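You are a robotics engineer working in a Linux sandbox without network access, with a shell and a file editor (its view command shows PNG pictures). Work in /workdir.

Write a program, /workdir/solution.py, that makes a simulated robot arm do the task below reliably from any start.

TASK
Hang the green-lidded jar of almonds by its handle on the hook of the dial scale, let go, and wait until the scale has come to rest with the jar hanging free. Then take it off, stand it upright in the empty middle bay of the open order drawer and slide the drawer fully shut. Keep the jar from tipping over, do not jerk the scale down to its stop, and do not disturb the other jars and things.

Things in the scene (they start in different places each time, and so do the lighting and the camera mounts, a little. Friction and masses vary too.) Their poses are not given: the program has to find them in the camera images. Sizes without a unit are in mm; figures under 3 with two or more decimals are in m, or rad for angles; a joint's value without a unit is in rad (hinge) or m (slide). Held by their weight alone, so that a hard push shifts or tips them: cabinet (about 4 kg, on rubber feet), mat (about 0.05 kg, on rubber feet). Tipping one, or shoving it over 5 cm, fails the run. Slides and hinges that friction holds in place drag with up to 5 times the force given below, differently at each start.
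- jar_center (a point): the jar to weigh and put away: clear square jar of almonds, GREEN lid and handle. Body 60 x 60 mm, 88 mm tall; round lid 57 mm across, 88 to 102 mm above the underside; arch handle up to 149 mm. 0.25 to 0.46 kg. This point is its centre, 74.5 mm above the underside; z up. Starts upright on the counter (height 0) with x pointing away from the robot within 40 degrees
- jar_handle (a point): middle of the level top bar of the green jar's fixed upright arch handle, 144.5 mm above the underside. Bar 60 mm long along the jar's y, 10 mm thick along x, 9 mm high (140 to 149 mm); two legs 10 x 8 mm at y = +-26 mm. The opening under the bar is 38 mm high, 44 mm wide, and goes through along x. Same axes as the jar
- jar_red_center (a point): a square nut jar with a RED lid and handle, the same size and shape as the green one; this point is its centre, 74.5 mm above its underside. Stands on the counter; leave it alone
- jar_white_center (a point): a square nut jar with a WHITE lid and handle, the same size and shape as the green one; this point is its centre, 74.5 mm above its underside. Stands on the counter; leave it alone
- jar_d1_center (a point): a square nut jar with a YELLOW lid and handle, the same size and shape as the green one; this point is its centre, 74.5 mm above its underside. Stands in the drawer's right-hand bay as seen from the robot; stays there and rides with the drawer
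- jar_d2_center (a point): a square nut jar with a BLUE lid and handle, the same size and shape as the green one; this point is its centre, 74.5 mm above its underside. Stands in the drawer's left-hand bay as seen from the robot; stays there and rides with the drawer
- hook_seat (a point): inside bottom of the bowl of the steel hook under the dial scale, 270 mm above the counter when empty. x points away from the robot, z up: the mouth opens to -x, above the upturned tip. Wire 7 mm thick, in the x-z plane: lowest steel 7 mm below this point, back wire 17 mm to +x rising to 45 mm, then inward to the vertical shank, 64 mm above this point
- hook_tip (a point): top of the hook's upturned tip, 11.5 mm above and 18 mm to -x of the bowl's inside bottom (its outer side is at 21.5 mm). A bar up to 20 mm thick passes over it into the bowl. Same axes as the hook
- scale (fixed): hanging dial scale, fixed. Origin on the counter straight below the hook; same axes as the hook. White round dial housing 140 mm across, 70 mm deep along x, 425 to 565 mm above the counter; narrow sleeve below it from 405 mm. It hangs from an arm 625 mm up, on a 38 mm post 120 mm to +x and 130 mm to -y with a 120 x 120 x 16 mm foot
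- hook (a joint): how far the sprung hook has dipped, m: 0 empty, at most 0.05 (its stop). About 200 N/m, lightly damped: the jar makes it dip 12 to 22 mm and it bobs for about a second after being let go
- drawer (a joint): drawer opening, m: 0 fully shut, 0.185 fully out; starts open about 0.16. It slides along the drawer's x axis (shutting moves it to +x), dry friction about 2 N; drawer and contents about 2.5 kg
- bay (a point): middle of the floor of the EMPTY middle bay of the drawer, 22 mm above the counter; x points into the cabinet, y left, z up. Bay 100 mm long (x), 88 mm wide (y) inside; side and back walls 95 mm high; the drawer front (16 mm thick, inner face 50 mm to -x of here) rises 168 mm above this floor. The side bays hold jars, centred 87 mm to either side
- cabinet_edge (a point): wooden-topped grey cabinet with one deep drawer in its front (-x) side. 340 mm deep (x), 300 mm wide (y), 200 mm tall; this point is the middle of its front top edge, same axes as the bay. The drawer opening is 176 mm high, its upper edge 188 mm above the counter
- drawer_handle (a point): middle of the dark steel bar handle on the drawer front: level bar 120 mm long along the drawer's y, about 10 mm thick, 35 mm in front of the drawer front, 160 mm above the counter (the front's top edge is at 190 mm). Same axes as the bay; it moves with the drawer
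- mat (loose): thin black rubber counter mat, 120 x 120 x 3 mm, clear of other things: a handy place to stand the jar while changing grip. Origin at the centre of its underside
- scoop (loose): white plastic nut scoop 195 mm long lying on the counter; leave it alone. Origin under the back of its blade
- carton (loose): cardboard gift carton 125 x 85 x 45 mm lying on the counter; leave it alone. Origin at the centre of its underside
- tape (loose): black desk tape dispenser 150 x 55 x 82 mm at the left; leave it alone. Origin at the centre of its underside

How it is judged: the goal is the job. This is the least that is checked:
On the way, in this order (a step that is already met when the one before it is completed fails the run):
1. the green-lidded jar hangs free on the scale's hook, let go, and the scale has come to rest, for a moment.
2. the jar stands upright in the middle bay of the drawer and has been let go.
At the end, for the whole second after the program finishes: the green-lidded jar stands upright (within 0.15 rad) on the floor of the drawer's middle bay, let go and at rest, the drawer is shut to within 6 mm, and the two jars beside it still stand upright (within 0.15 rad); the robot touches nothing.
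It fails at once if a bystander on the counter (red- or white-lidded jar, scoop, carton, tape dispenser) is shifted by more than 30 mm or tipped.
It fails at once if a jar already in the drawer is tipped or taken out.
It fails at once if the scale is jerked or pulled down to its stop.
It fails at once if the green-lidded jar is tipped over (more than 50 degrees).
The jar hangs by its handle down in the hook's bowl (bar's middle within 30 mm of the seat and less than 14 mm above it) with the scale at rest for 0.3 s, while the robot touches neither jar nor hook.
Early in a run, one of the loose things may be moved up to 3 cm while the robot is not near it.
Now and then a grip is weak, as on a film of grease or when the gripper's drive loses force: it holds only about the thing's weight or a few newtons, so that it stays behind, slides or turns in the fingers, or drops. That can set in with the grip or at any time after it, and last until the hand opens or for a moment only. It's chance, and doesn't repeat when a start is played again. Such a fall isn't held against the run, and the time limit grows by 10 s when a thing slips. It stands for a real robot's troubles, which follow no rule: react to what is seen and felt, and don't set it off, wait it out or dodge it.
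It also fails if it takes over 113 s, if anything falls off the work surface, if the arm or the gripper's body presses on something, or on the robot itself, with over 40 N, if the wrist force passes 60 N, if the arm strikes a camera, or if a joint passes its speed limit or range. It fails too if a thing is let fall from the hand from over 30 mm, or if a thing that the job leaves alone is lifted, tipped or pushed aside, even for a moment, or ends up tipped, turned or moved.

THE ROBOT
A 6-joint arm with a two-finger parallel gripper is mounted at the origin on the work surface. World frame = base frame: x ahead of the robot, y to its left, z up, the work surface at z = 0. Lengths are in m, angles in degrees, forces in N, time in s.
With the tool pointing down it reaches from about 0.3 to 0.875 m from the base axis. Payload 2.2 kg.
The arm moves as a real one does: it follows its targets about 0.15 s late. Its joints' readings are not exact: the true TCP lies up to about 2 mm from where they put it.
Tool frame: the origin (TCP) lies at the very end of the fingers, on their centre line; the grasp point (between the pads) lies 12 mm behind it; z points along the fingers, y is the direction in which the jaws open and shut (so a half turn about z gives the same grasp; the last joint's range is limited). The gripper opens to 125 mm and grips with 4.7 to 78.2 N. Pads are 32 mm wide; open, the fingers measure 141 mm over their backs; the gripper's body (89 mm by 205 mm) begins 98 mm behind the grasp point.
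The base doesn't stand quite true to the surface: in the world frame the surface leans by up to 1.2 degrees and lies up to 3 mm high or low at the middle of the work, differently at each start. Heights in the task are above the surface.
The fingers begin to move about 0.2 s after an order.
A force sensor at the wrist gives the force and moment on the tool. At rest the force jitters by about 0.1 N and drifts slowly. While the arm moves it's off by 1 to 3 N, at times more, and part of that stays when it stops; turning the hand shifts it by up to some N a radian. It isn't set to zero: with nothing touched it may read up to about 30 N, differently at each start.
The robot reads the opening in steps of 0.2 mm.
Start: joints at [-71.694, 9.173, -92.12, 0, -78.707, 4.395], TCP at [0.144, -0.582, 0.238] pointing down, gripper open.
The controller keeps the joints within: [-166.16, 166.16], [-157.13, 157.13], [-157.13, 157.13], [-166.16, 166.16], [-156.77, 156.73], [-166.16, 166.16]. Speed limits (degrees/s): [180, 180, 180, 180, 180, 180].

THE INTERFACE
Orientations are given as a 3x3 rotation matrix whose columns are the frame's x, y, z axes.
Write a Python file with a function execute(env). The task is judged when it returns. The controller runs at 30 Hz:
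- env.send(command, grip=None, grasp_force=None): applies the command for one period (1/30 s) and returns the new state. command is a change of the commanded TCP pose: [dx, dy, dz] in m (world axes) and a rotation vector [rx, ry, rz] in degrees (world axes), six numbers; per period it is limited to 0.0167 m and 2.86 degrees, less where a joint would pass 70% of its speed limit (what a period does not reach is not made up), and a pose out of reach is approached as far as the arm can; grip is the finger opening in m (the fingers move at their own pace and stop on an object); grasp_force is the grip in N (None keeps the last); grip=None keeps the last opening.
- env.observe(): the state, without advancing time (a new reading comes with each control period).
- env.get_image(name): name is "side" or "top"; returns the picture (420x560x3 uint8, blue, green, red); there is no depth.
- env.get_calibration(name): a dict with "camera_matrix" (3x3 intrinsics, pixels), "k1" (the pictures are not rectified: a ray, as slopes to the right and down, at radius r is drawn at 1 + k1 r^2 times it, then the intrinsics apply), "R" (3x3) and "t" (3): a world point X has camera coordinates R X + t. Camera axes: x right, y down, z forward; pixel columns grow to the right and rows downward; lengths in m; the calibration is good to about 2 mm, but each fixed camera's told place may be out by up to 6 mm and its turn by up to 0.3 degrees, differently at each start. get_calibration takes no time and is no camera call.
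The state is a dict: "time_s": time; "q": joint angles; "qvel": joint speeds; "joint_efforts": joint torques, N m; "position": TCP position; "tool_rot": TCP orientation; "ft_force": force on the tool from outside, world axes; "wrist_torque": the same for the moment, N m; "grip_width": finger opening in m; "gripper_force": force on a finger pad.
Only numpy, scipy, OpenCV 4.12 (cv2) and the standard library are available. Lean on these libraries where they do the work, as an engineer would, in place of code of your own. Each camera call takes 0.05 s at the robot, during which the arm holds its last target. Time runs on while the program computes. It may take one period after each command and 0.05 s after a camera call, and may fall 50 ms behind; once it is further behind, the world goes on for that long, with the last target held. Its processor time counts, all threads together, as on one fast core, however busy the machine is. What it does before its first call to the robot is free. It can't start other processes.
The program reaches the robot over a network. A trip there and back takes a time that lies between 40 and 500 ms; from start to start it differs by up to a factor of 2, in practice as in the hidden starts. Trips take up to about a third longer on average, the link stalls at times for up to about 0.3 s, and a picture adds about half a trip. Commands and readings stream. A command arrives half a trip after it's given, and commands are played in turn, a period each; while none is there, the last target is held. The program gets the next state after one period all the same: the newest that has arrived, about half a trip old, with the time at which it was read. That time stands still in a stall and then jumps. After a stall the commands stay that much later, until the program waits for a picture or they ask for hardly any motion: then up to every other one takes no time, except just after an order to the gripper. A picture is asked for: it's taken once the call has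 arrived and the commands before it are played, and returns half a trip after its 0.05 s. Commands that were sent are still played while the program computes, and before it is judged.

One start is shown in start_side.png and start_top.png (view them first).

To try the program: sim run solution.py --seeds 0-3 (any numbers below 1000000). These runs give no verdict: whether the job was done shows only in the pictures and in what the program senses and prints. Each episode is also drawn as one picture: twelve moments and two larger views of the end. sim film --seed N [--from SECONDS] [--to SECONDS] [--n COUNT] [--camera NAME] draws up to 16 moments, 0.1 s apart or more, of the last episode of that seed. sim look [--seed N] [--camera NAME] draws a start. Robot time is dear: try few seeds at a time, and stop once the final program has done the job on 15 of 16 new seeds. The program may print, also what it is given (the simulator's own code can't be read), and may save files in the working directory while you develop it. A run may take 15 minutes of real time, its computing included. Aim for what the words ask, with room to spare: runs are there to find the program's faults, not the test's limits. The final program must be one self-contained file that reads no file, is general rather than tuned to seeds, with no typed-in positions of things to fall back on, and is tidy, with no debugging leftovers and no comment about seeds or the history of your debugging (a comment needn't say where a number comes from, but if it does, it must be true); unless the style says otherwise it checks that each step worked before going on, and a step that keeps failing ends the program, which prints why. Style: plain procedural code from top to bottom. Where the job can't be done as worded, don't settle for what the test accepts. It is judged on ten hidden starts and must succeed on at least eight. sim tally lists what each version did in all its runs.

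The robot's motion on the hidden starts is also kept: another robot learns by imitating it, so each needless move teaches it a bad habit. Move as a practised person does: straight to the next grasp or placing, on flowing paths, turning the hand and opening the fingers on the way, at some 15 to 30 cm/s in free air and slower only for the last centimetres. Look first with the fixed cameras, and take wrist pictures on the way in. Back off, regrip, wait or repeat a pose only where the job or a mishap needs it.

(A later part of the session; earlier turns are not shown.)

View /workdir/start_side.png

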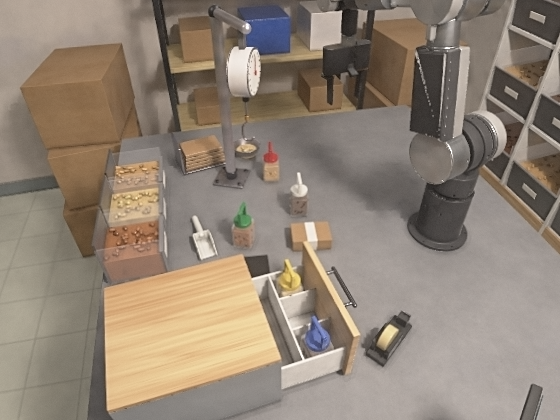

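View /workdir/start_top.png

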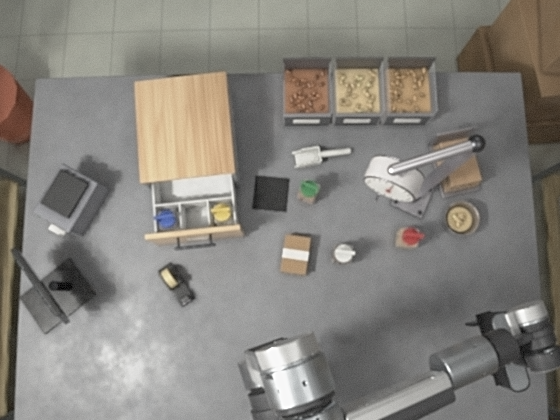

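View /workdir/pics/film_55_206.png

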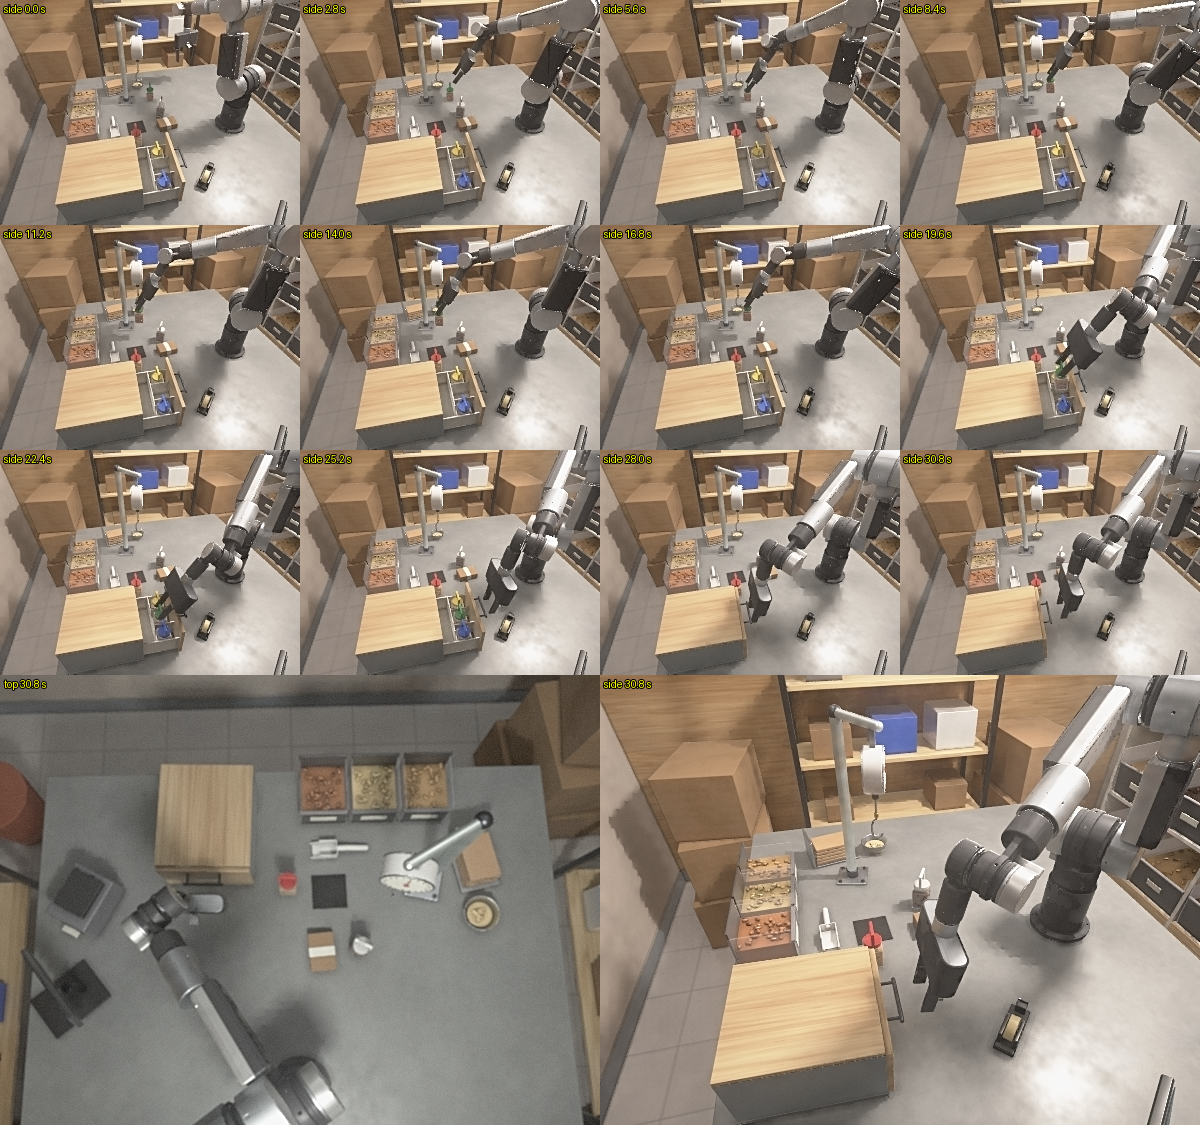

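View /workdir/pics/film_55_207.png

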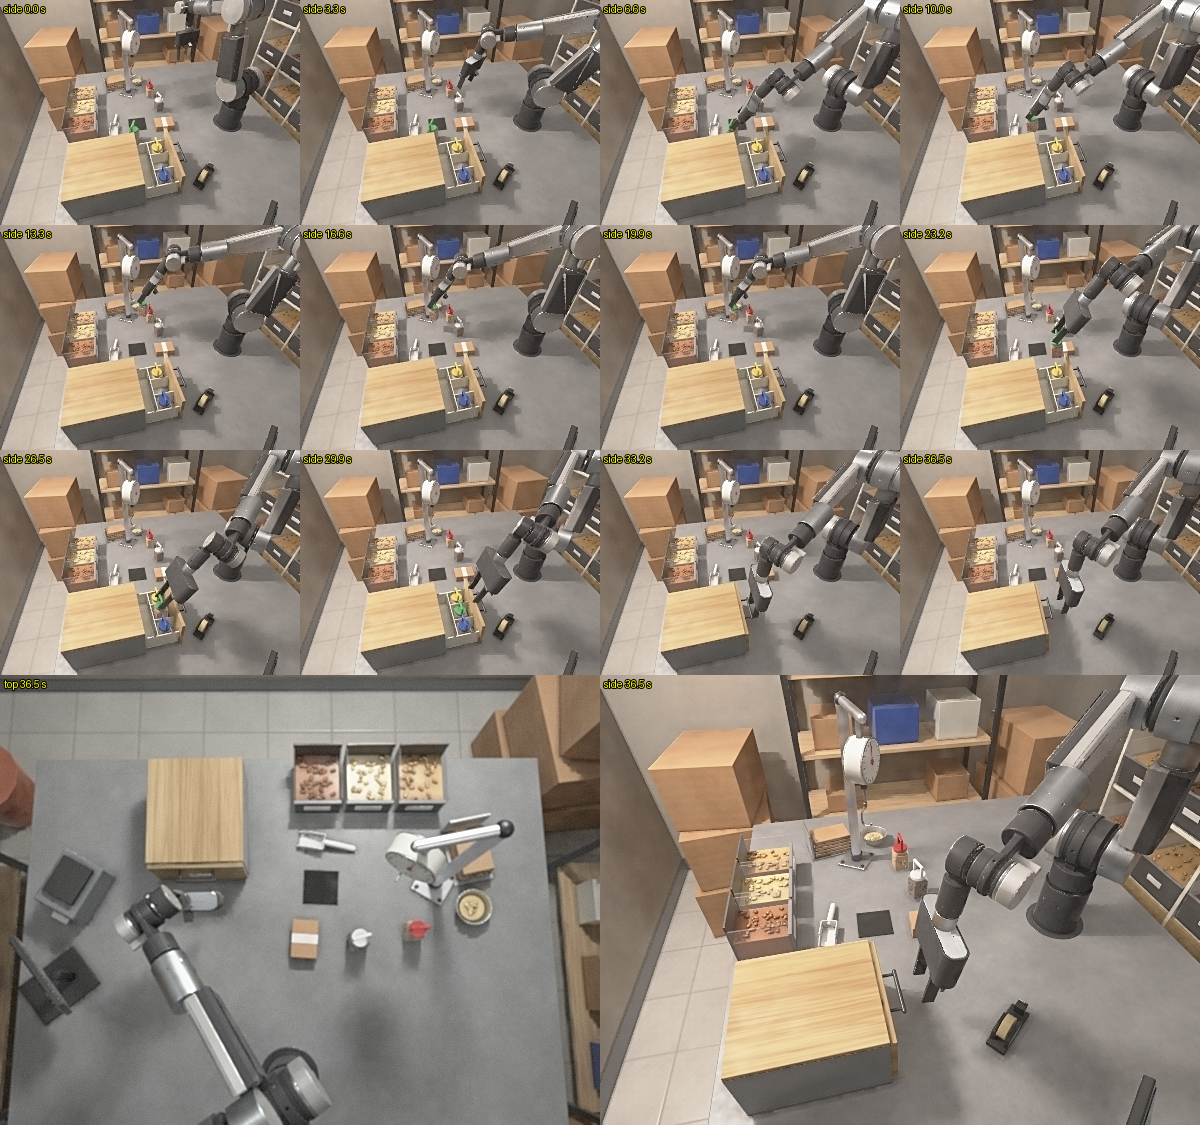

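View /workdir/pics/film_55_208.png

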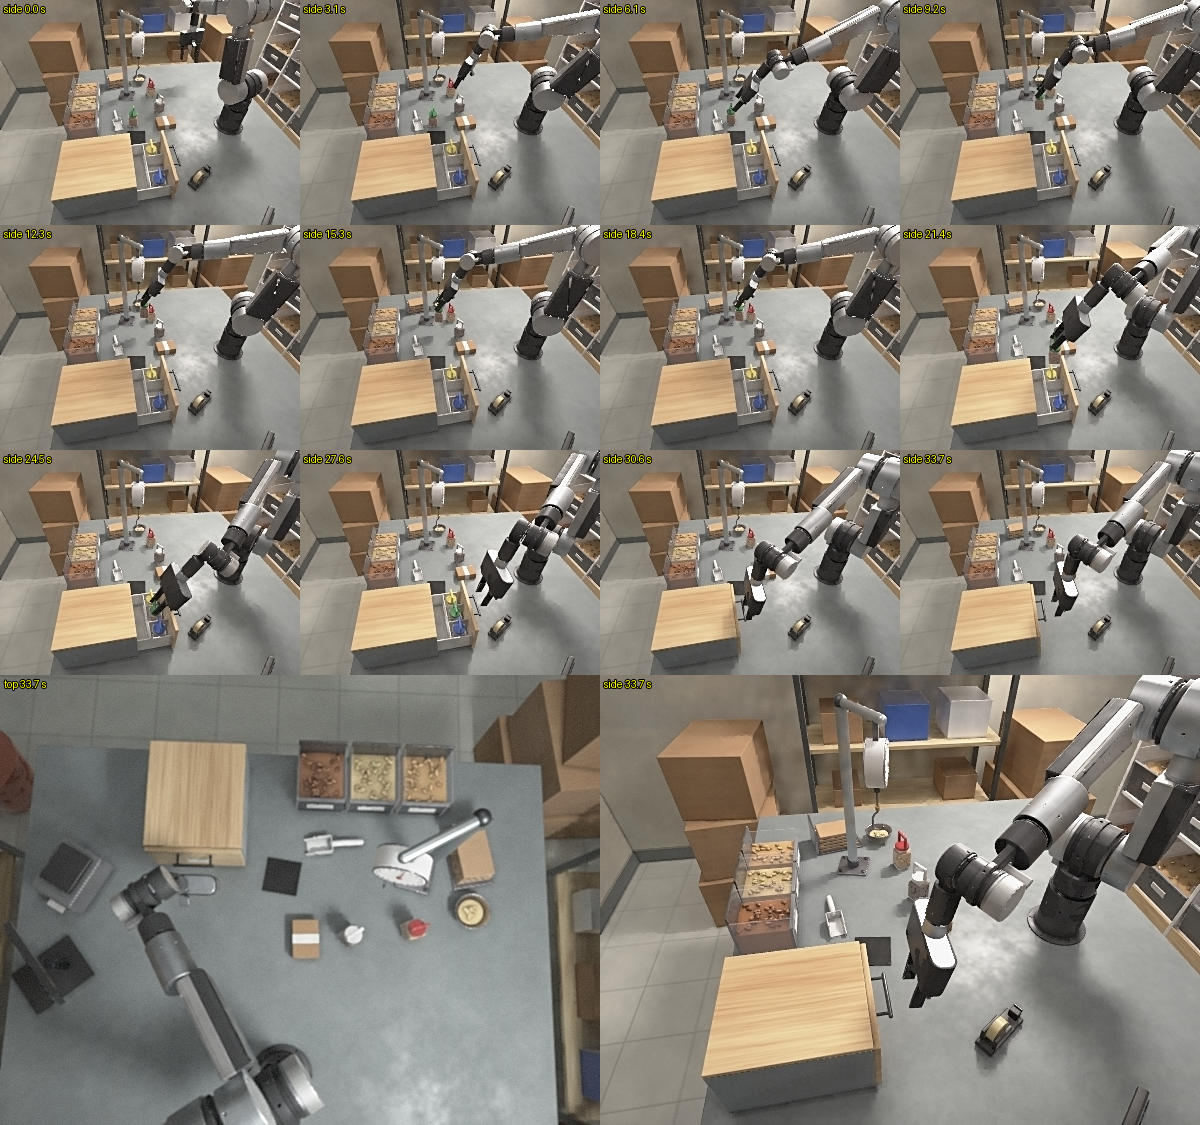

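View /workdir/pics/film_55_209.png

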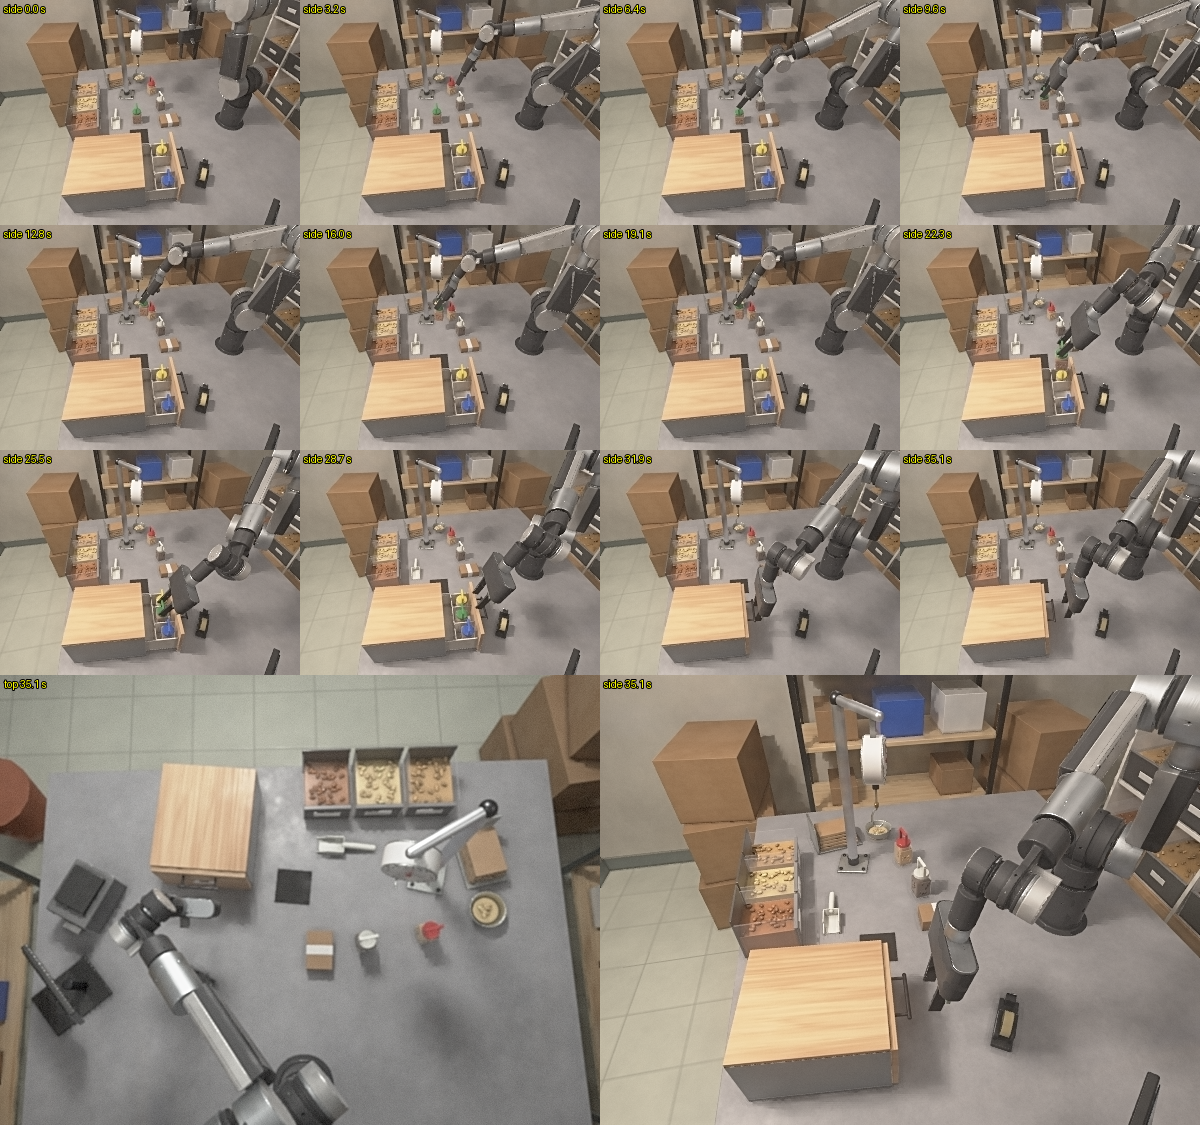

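```bash
cd /workdir && sim run solution.py --seeds 210-215; sim tally | tail -3
```

```text
seed 210: ran (35.84 s, 1.28 s of it while the program computed)
  peaks (forces smoothed over 0.04 s; joint_speed as a share of its limit): {'wrist_N': 14.6, 'joint_speed': 0.26}
  printed:
    The jar hangs free and the scale is at rest.
    The jar stands in the middle bay.
    The drawer is shut.
seed 211: ran (33.29 s, 1.42 s of it while the program computed)
  peaks (forces smoothed over 0.04 s; joint_speed as a share of its limit): {'wrist_N': 9.53, 'joint_speed': 0.32}
  printed:
    The jar hangs free and the scale is at rest.
    The jar stands in the middle bay.
    The drawer is shut.
seed 212: ran (34.09 s, 1.33 s of it while the program computed)
  peaks (forces smoothed over 0.04 s; joint_speed as a share of its limit): {'wrist_N': 12.9, 'joint_speed': 0.31}
  printed:
    The jar hangs free and the scale is at rest.
    The jar stands in the middle bay.
    The drawer is shut.
seed 213: ran (37.88 s, 1.39 s of it while the program computed)
  peaks (forces smoothed over 0.04 s; joint_speed as a share of its limit): {'wrist_N': 15.77, 'joint_speed': 0.28}
  printed:
    The grip is weak: gripping afresh.
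    The jar hangs free and the scale is at rest.
    The jar stands in the middle bay.
    The drawer is shut.
seed 214: ran (32.95 s, 1.44 s of it while the program computed)
  peaks (forces smoothed over 0.04 s; joint_speed as a share of its limit): {'wrist_N': 10.15, 'joint_speed': 0.41}
  printed:
    The jar hangs free and the scale is at rest.
    The jar stands in the middle bay.
    The drawer is shut.
seed 215: ran (33.52 s, 1.4 s of it while the program computed)
  peaks (forces smoothed over 0.04 s; joint_speed as a share of its limit): {'wrist_N': 12.92, 'joint_speed': 0.25}
  printed:
    The jar hangs free and the scale is at rest.
    The jar stands in the middle bay.
    The drawer is shut.
seed 210 drawn, picture: /workdir/pics/film_61_210.png
seed 211 drawn, picture: /workdir/pics/film_61_211.png
seed 212 drawn, picture: /workdir/pics/film_61_212.png
seed 213 drawn, picture: /workdir/pics/film_61_213.png
seed 214 drawn, picture: /workdir/pics/film_61_214.png
seed 215 drawn, picture: /workdir/pics/film_61_215.png
6 run
version 13, dev/f.py: 1 runs, on seeds 21; peak wrist force 13 N, highest fall 1 mm, largest shift of a thing to be left alone 0 mm
version 14, dev/f.py: 1 runs, on seeds 24; peak wrist force 7 N, highest fall 119 mm, largest shift of a thing to be left alone 1 mm
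version 15, solution.py as it stands: 16 runs, on seeds 200-215; peak wrist force 16 N, highest fall 0 mm, largest shift of a thing to be left alone 0 mm
```

View /workdir/pics/film_61_210.png

View /workdir/pics/film_61_211.png

View /workdir/pics/film_61_212.png

View /workdir/pics/film_61_213.png

View /workdir/pics/film_61_214.png

View /workdir/pics/film_61_215.png

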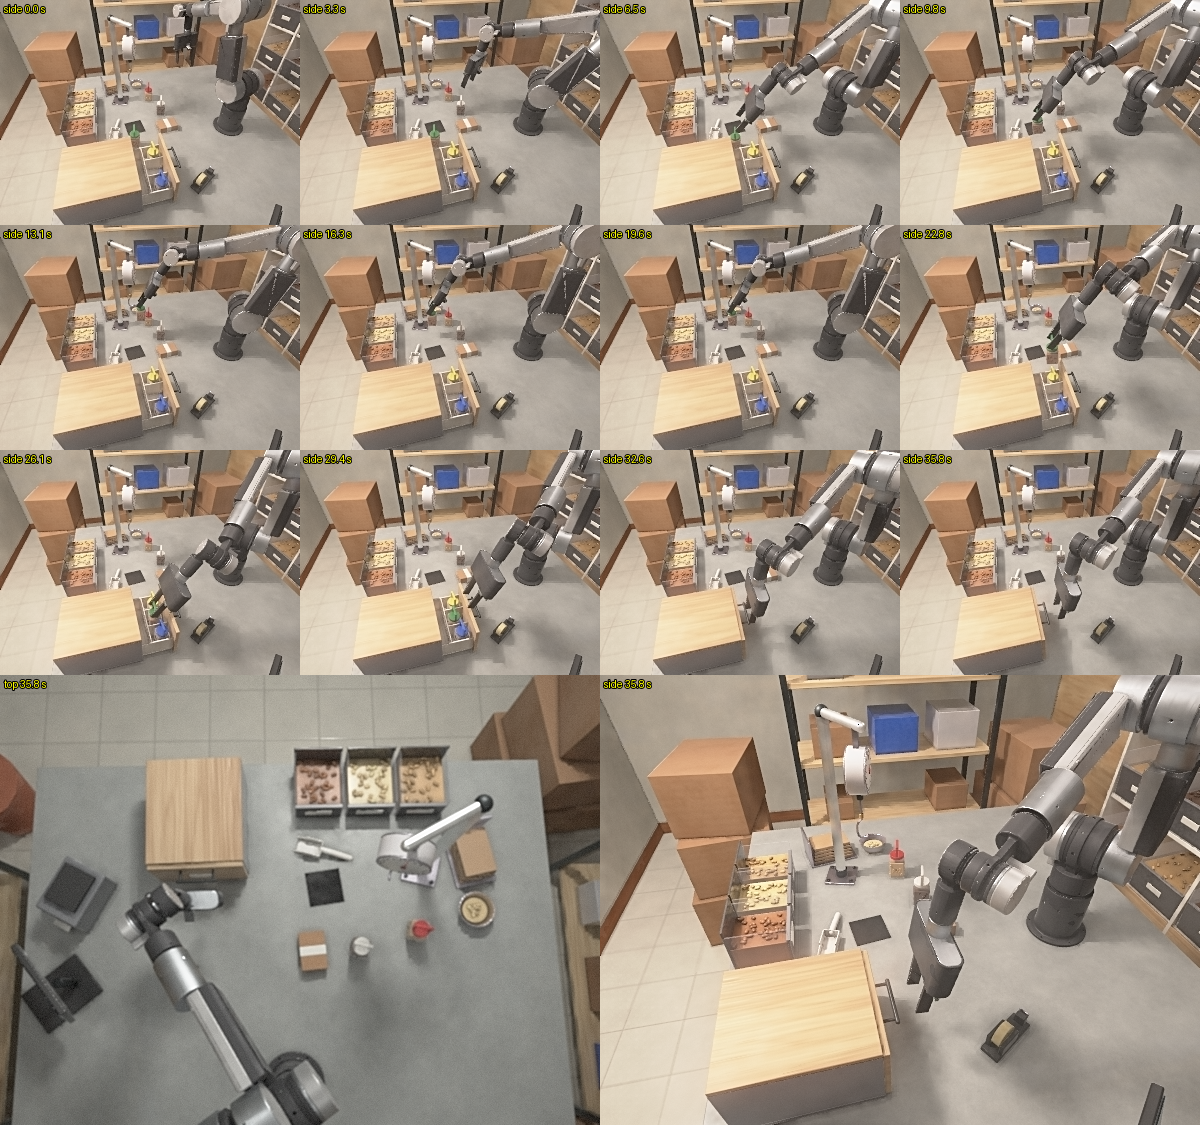

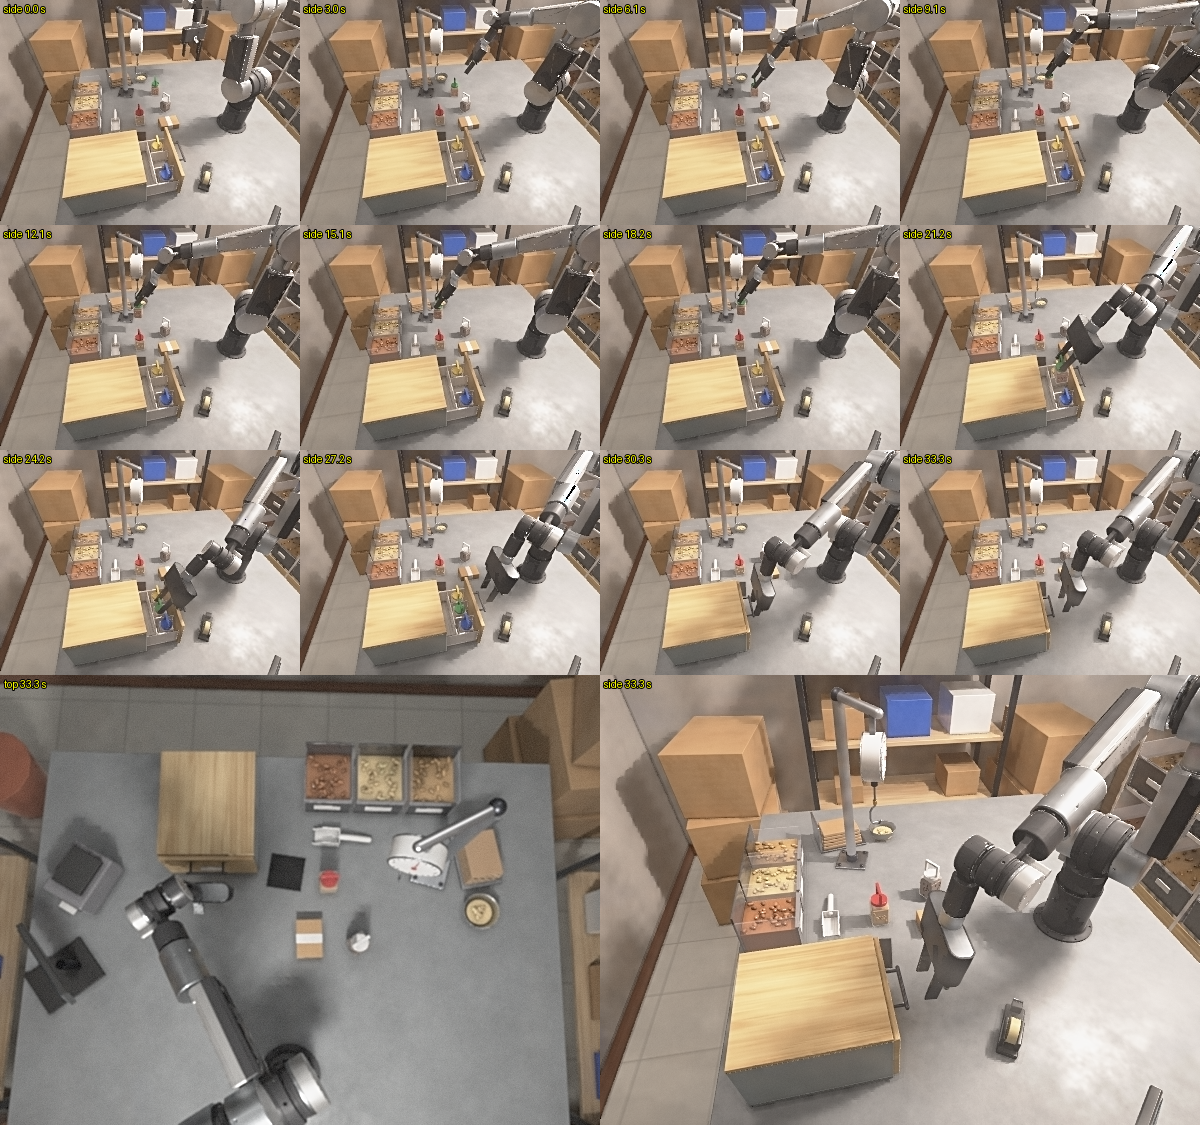

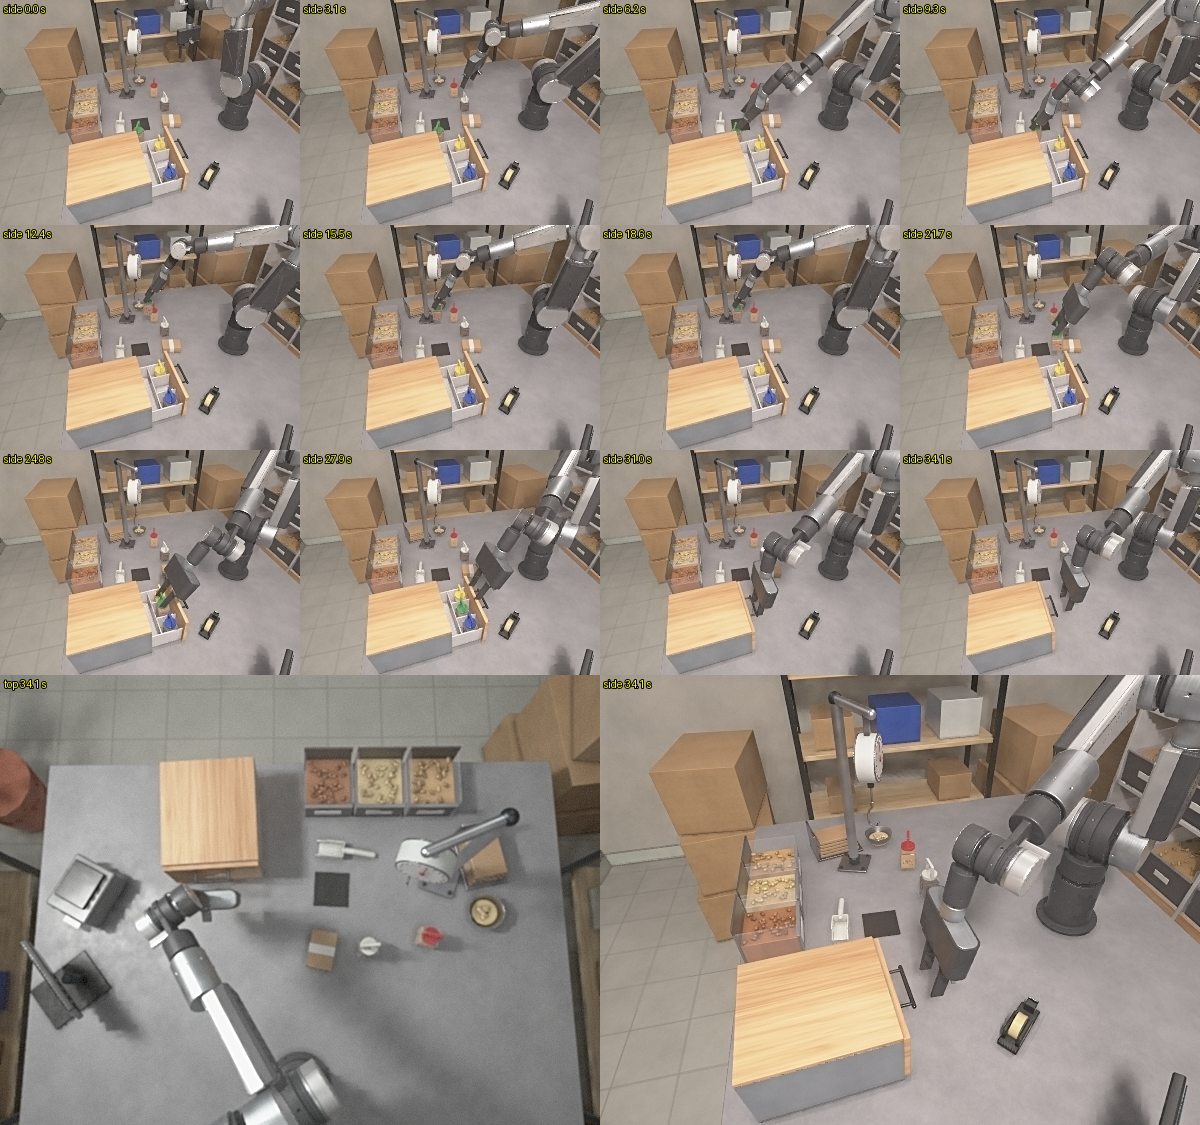

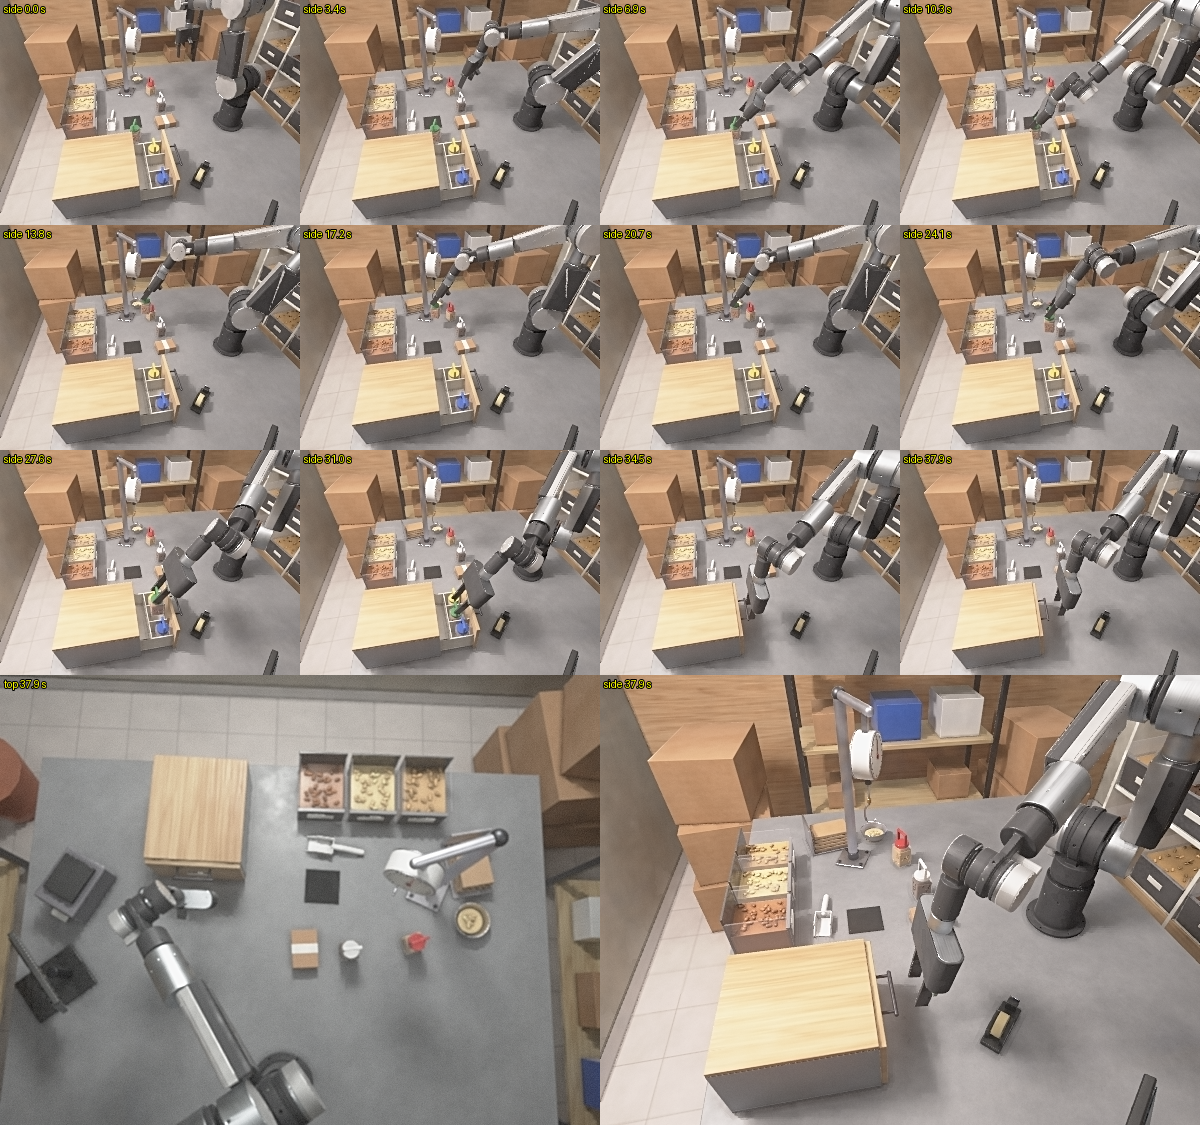

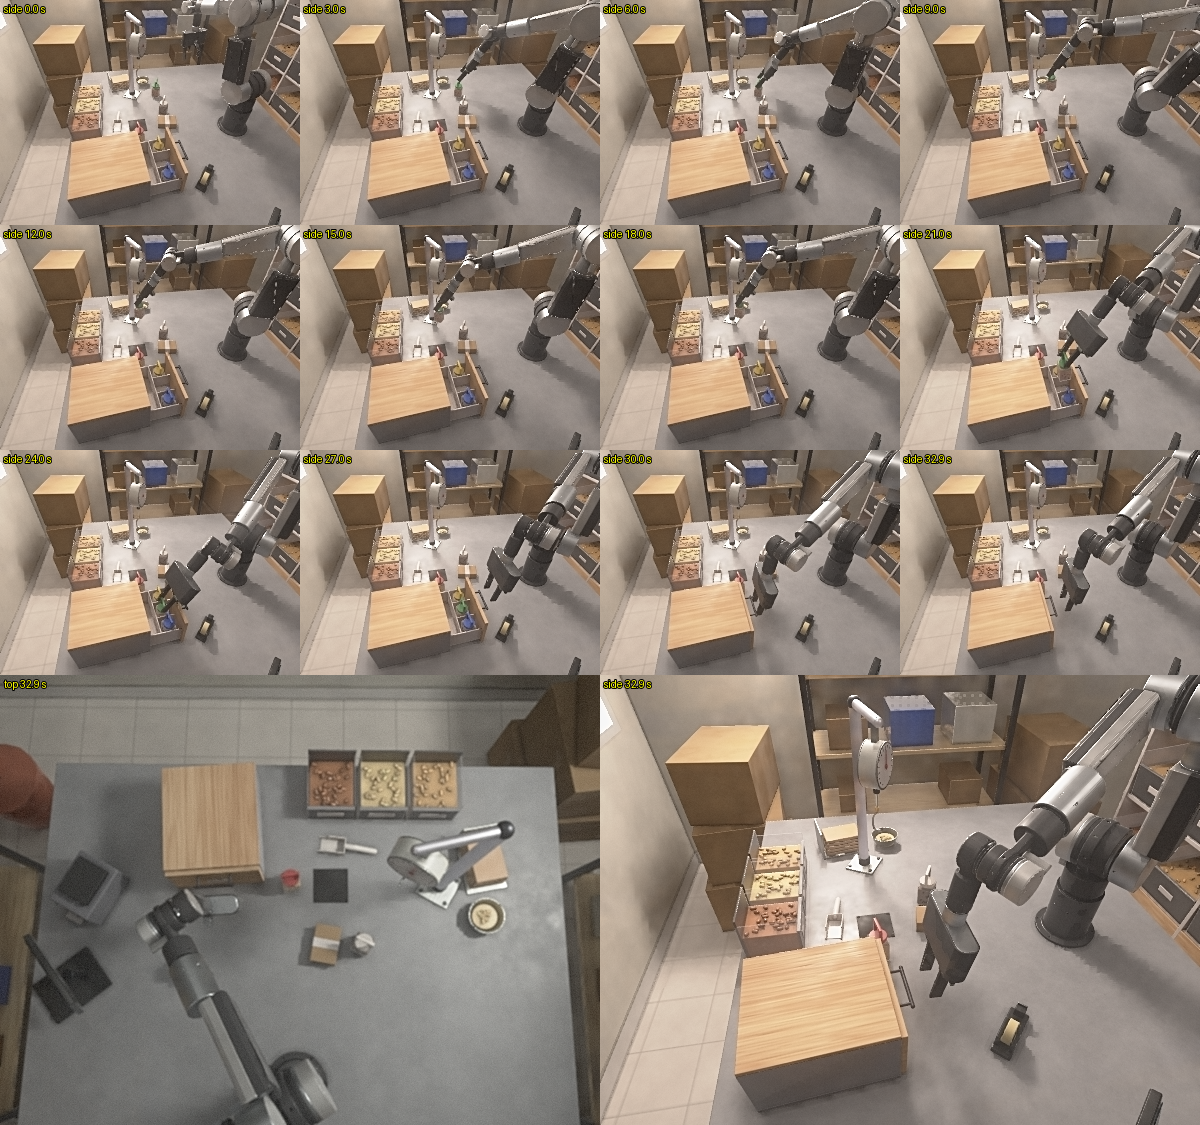

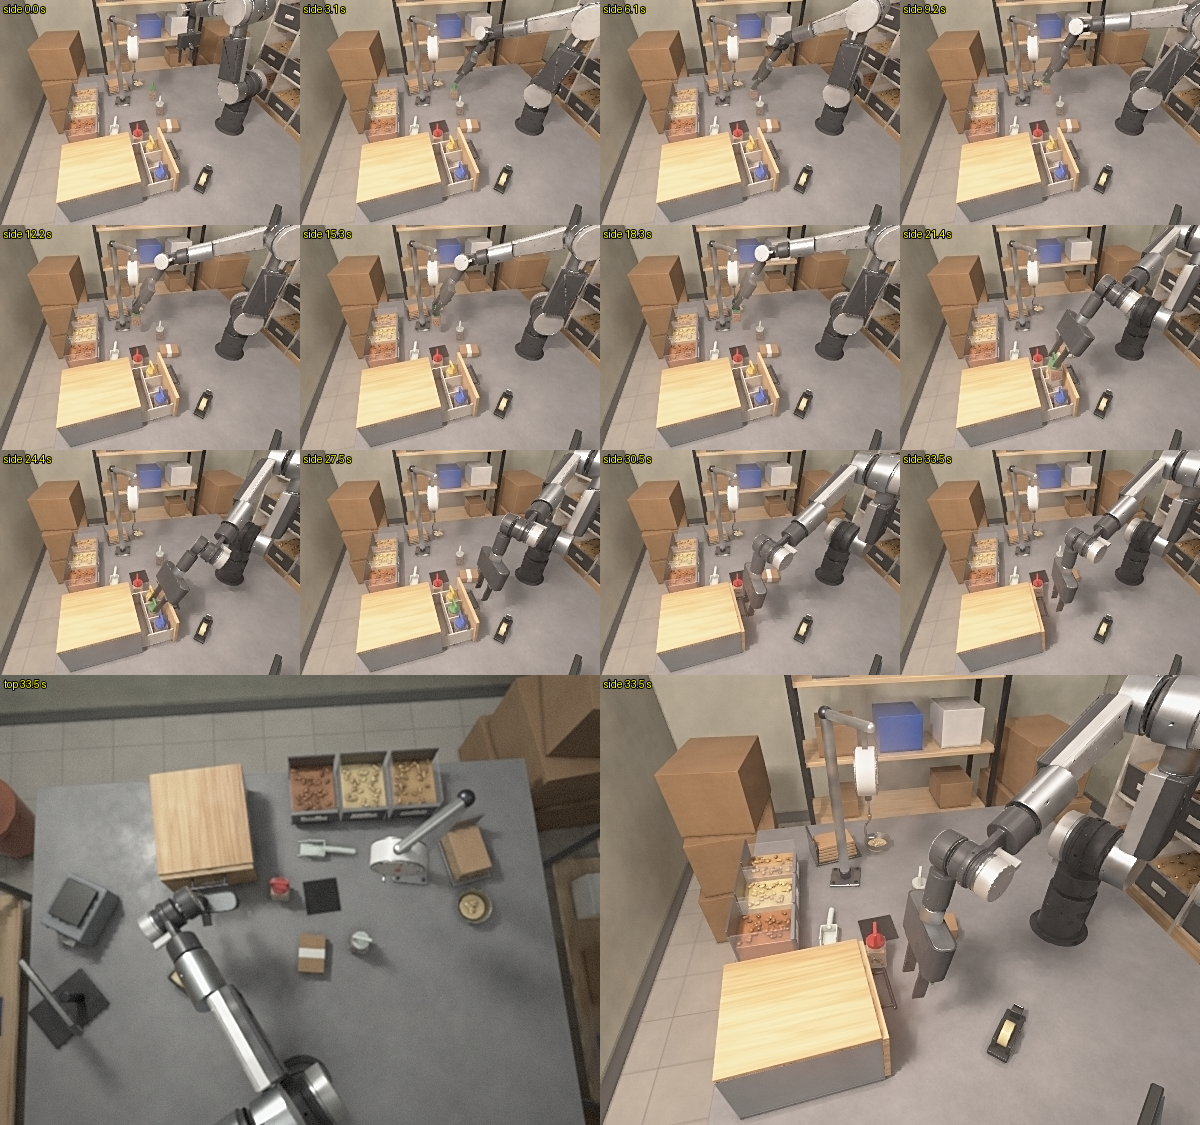

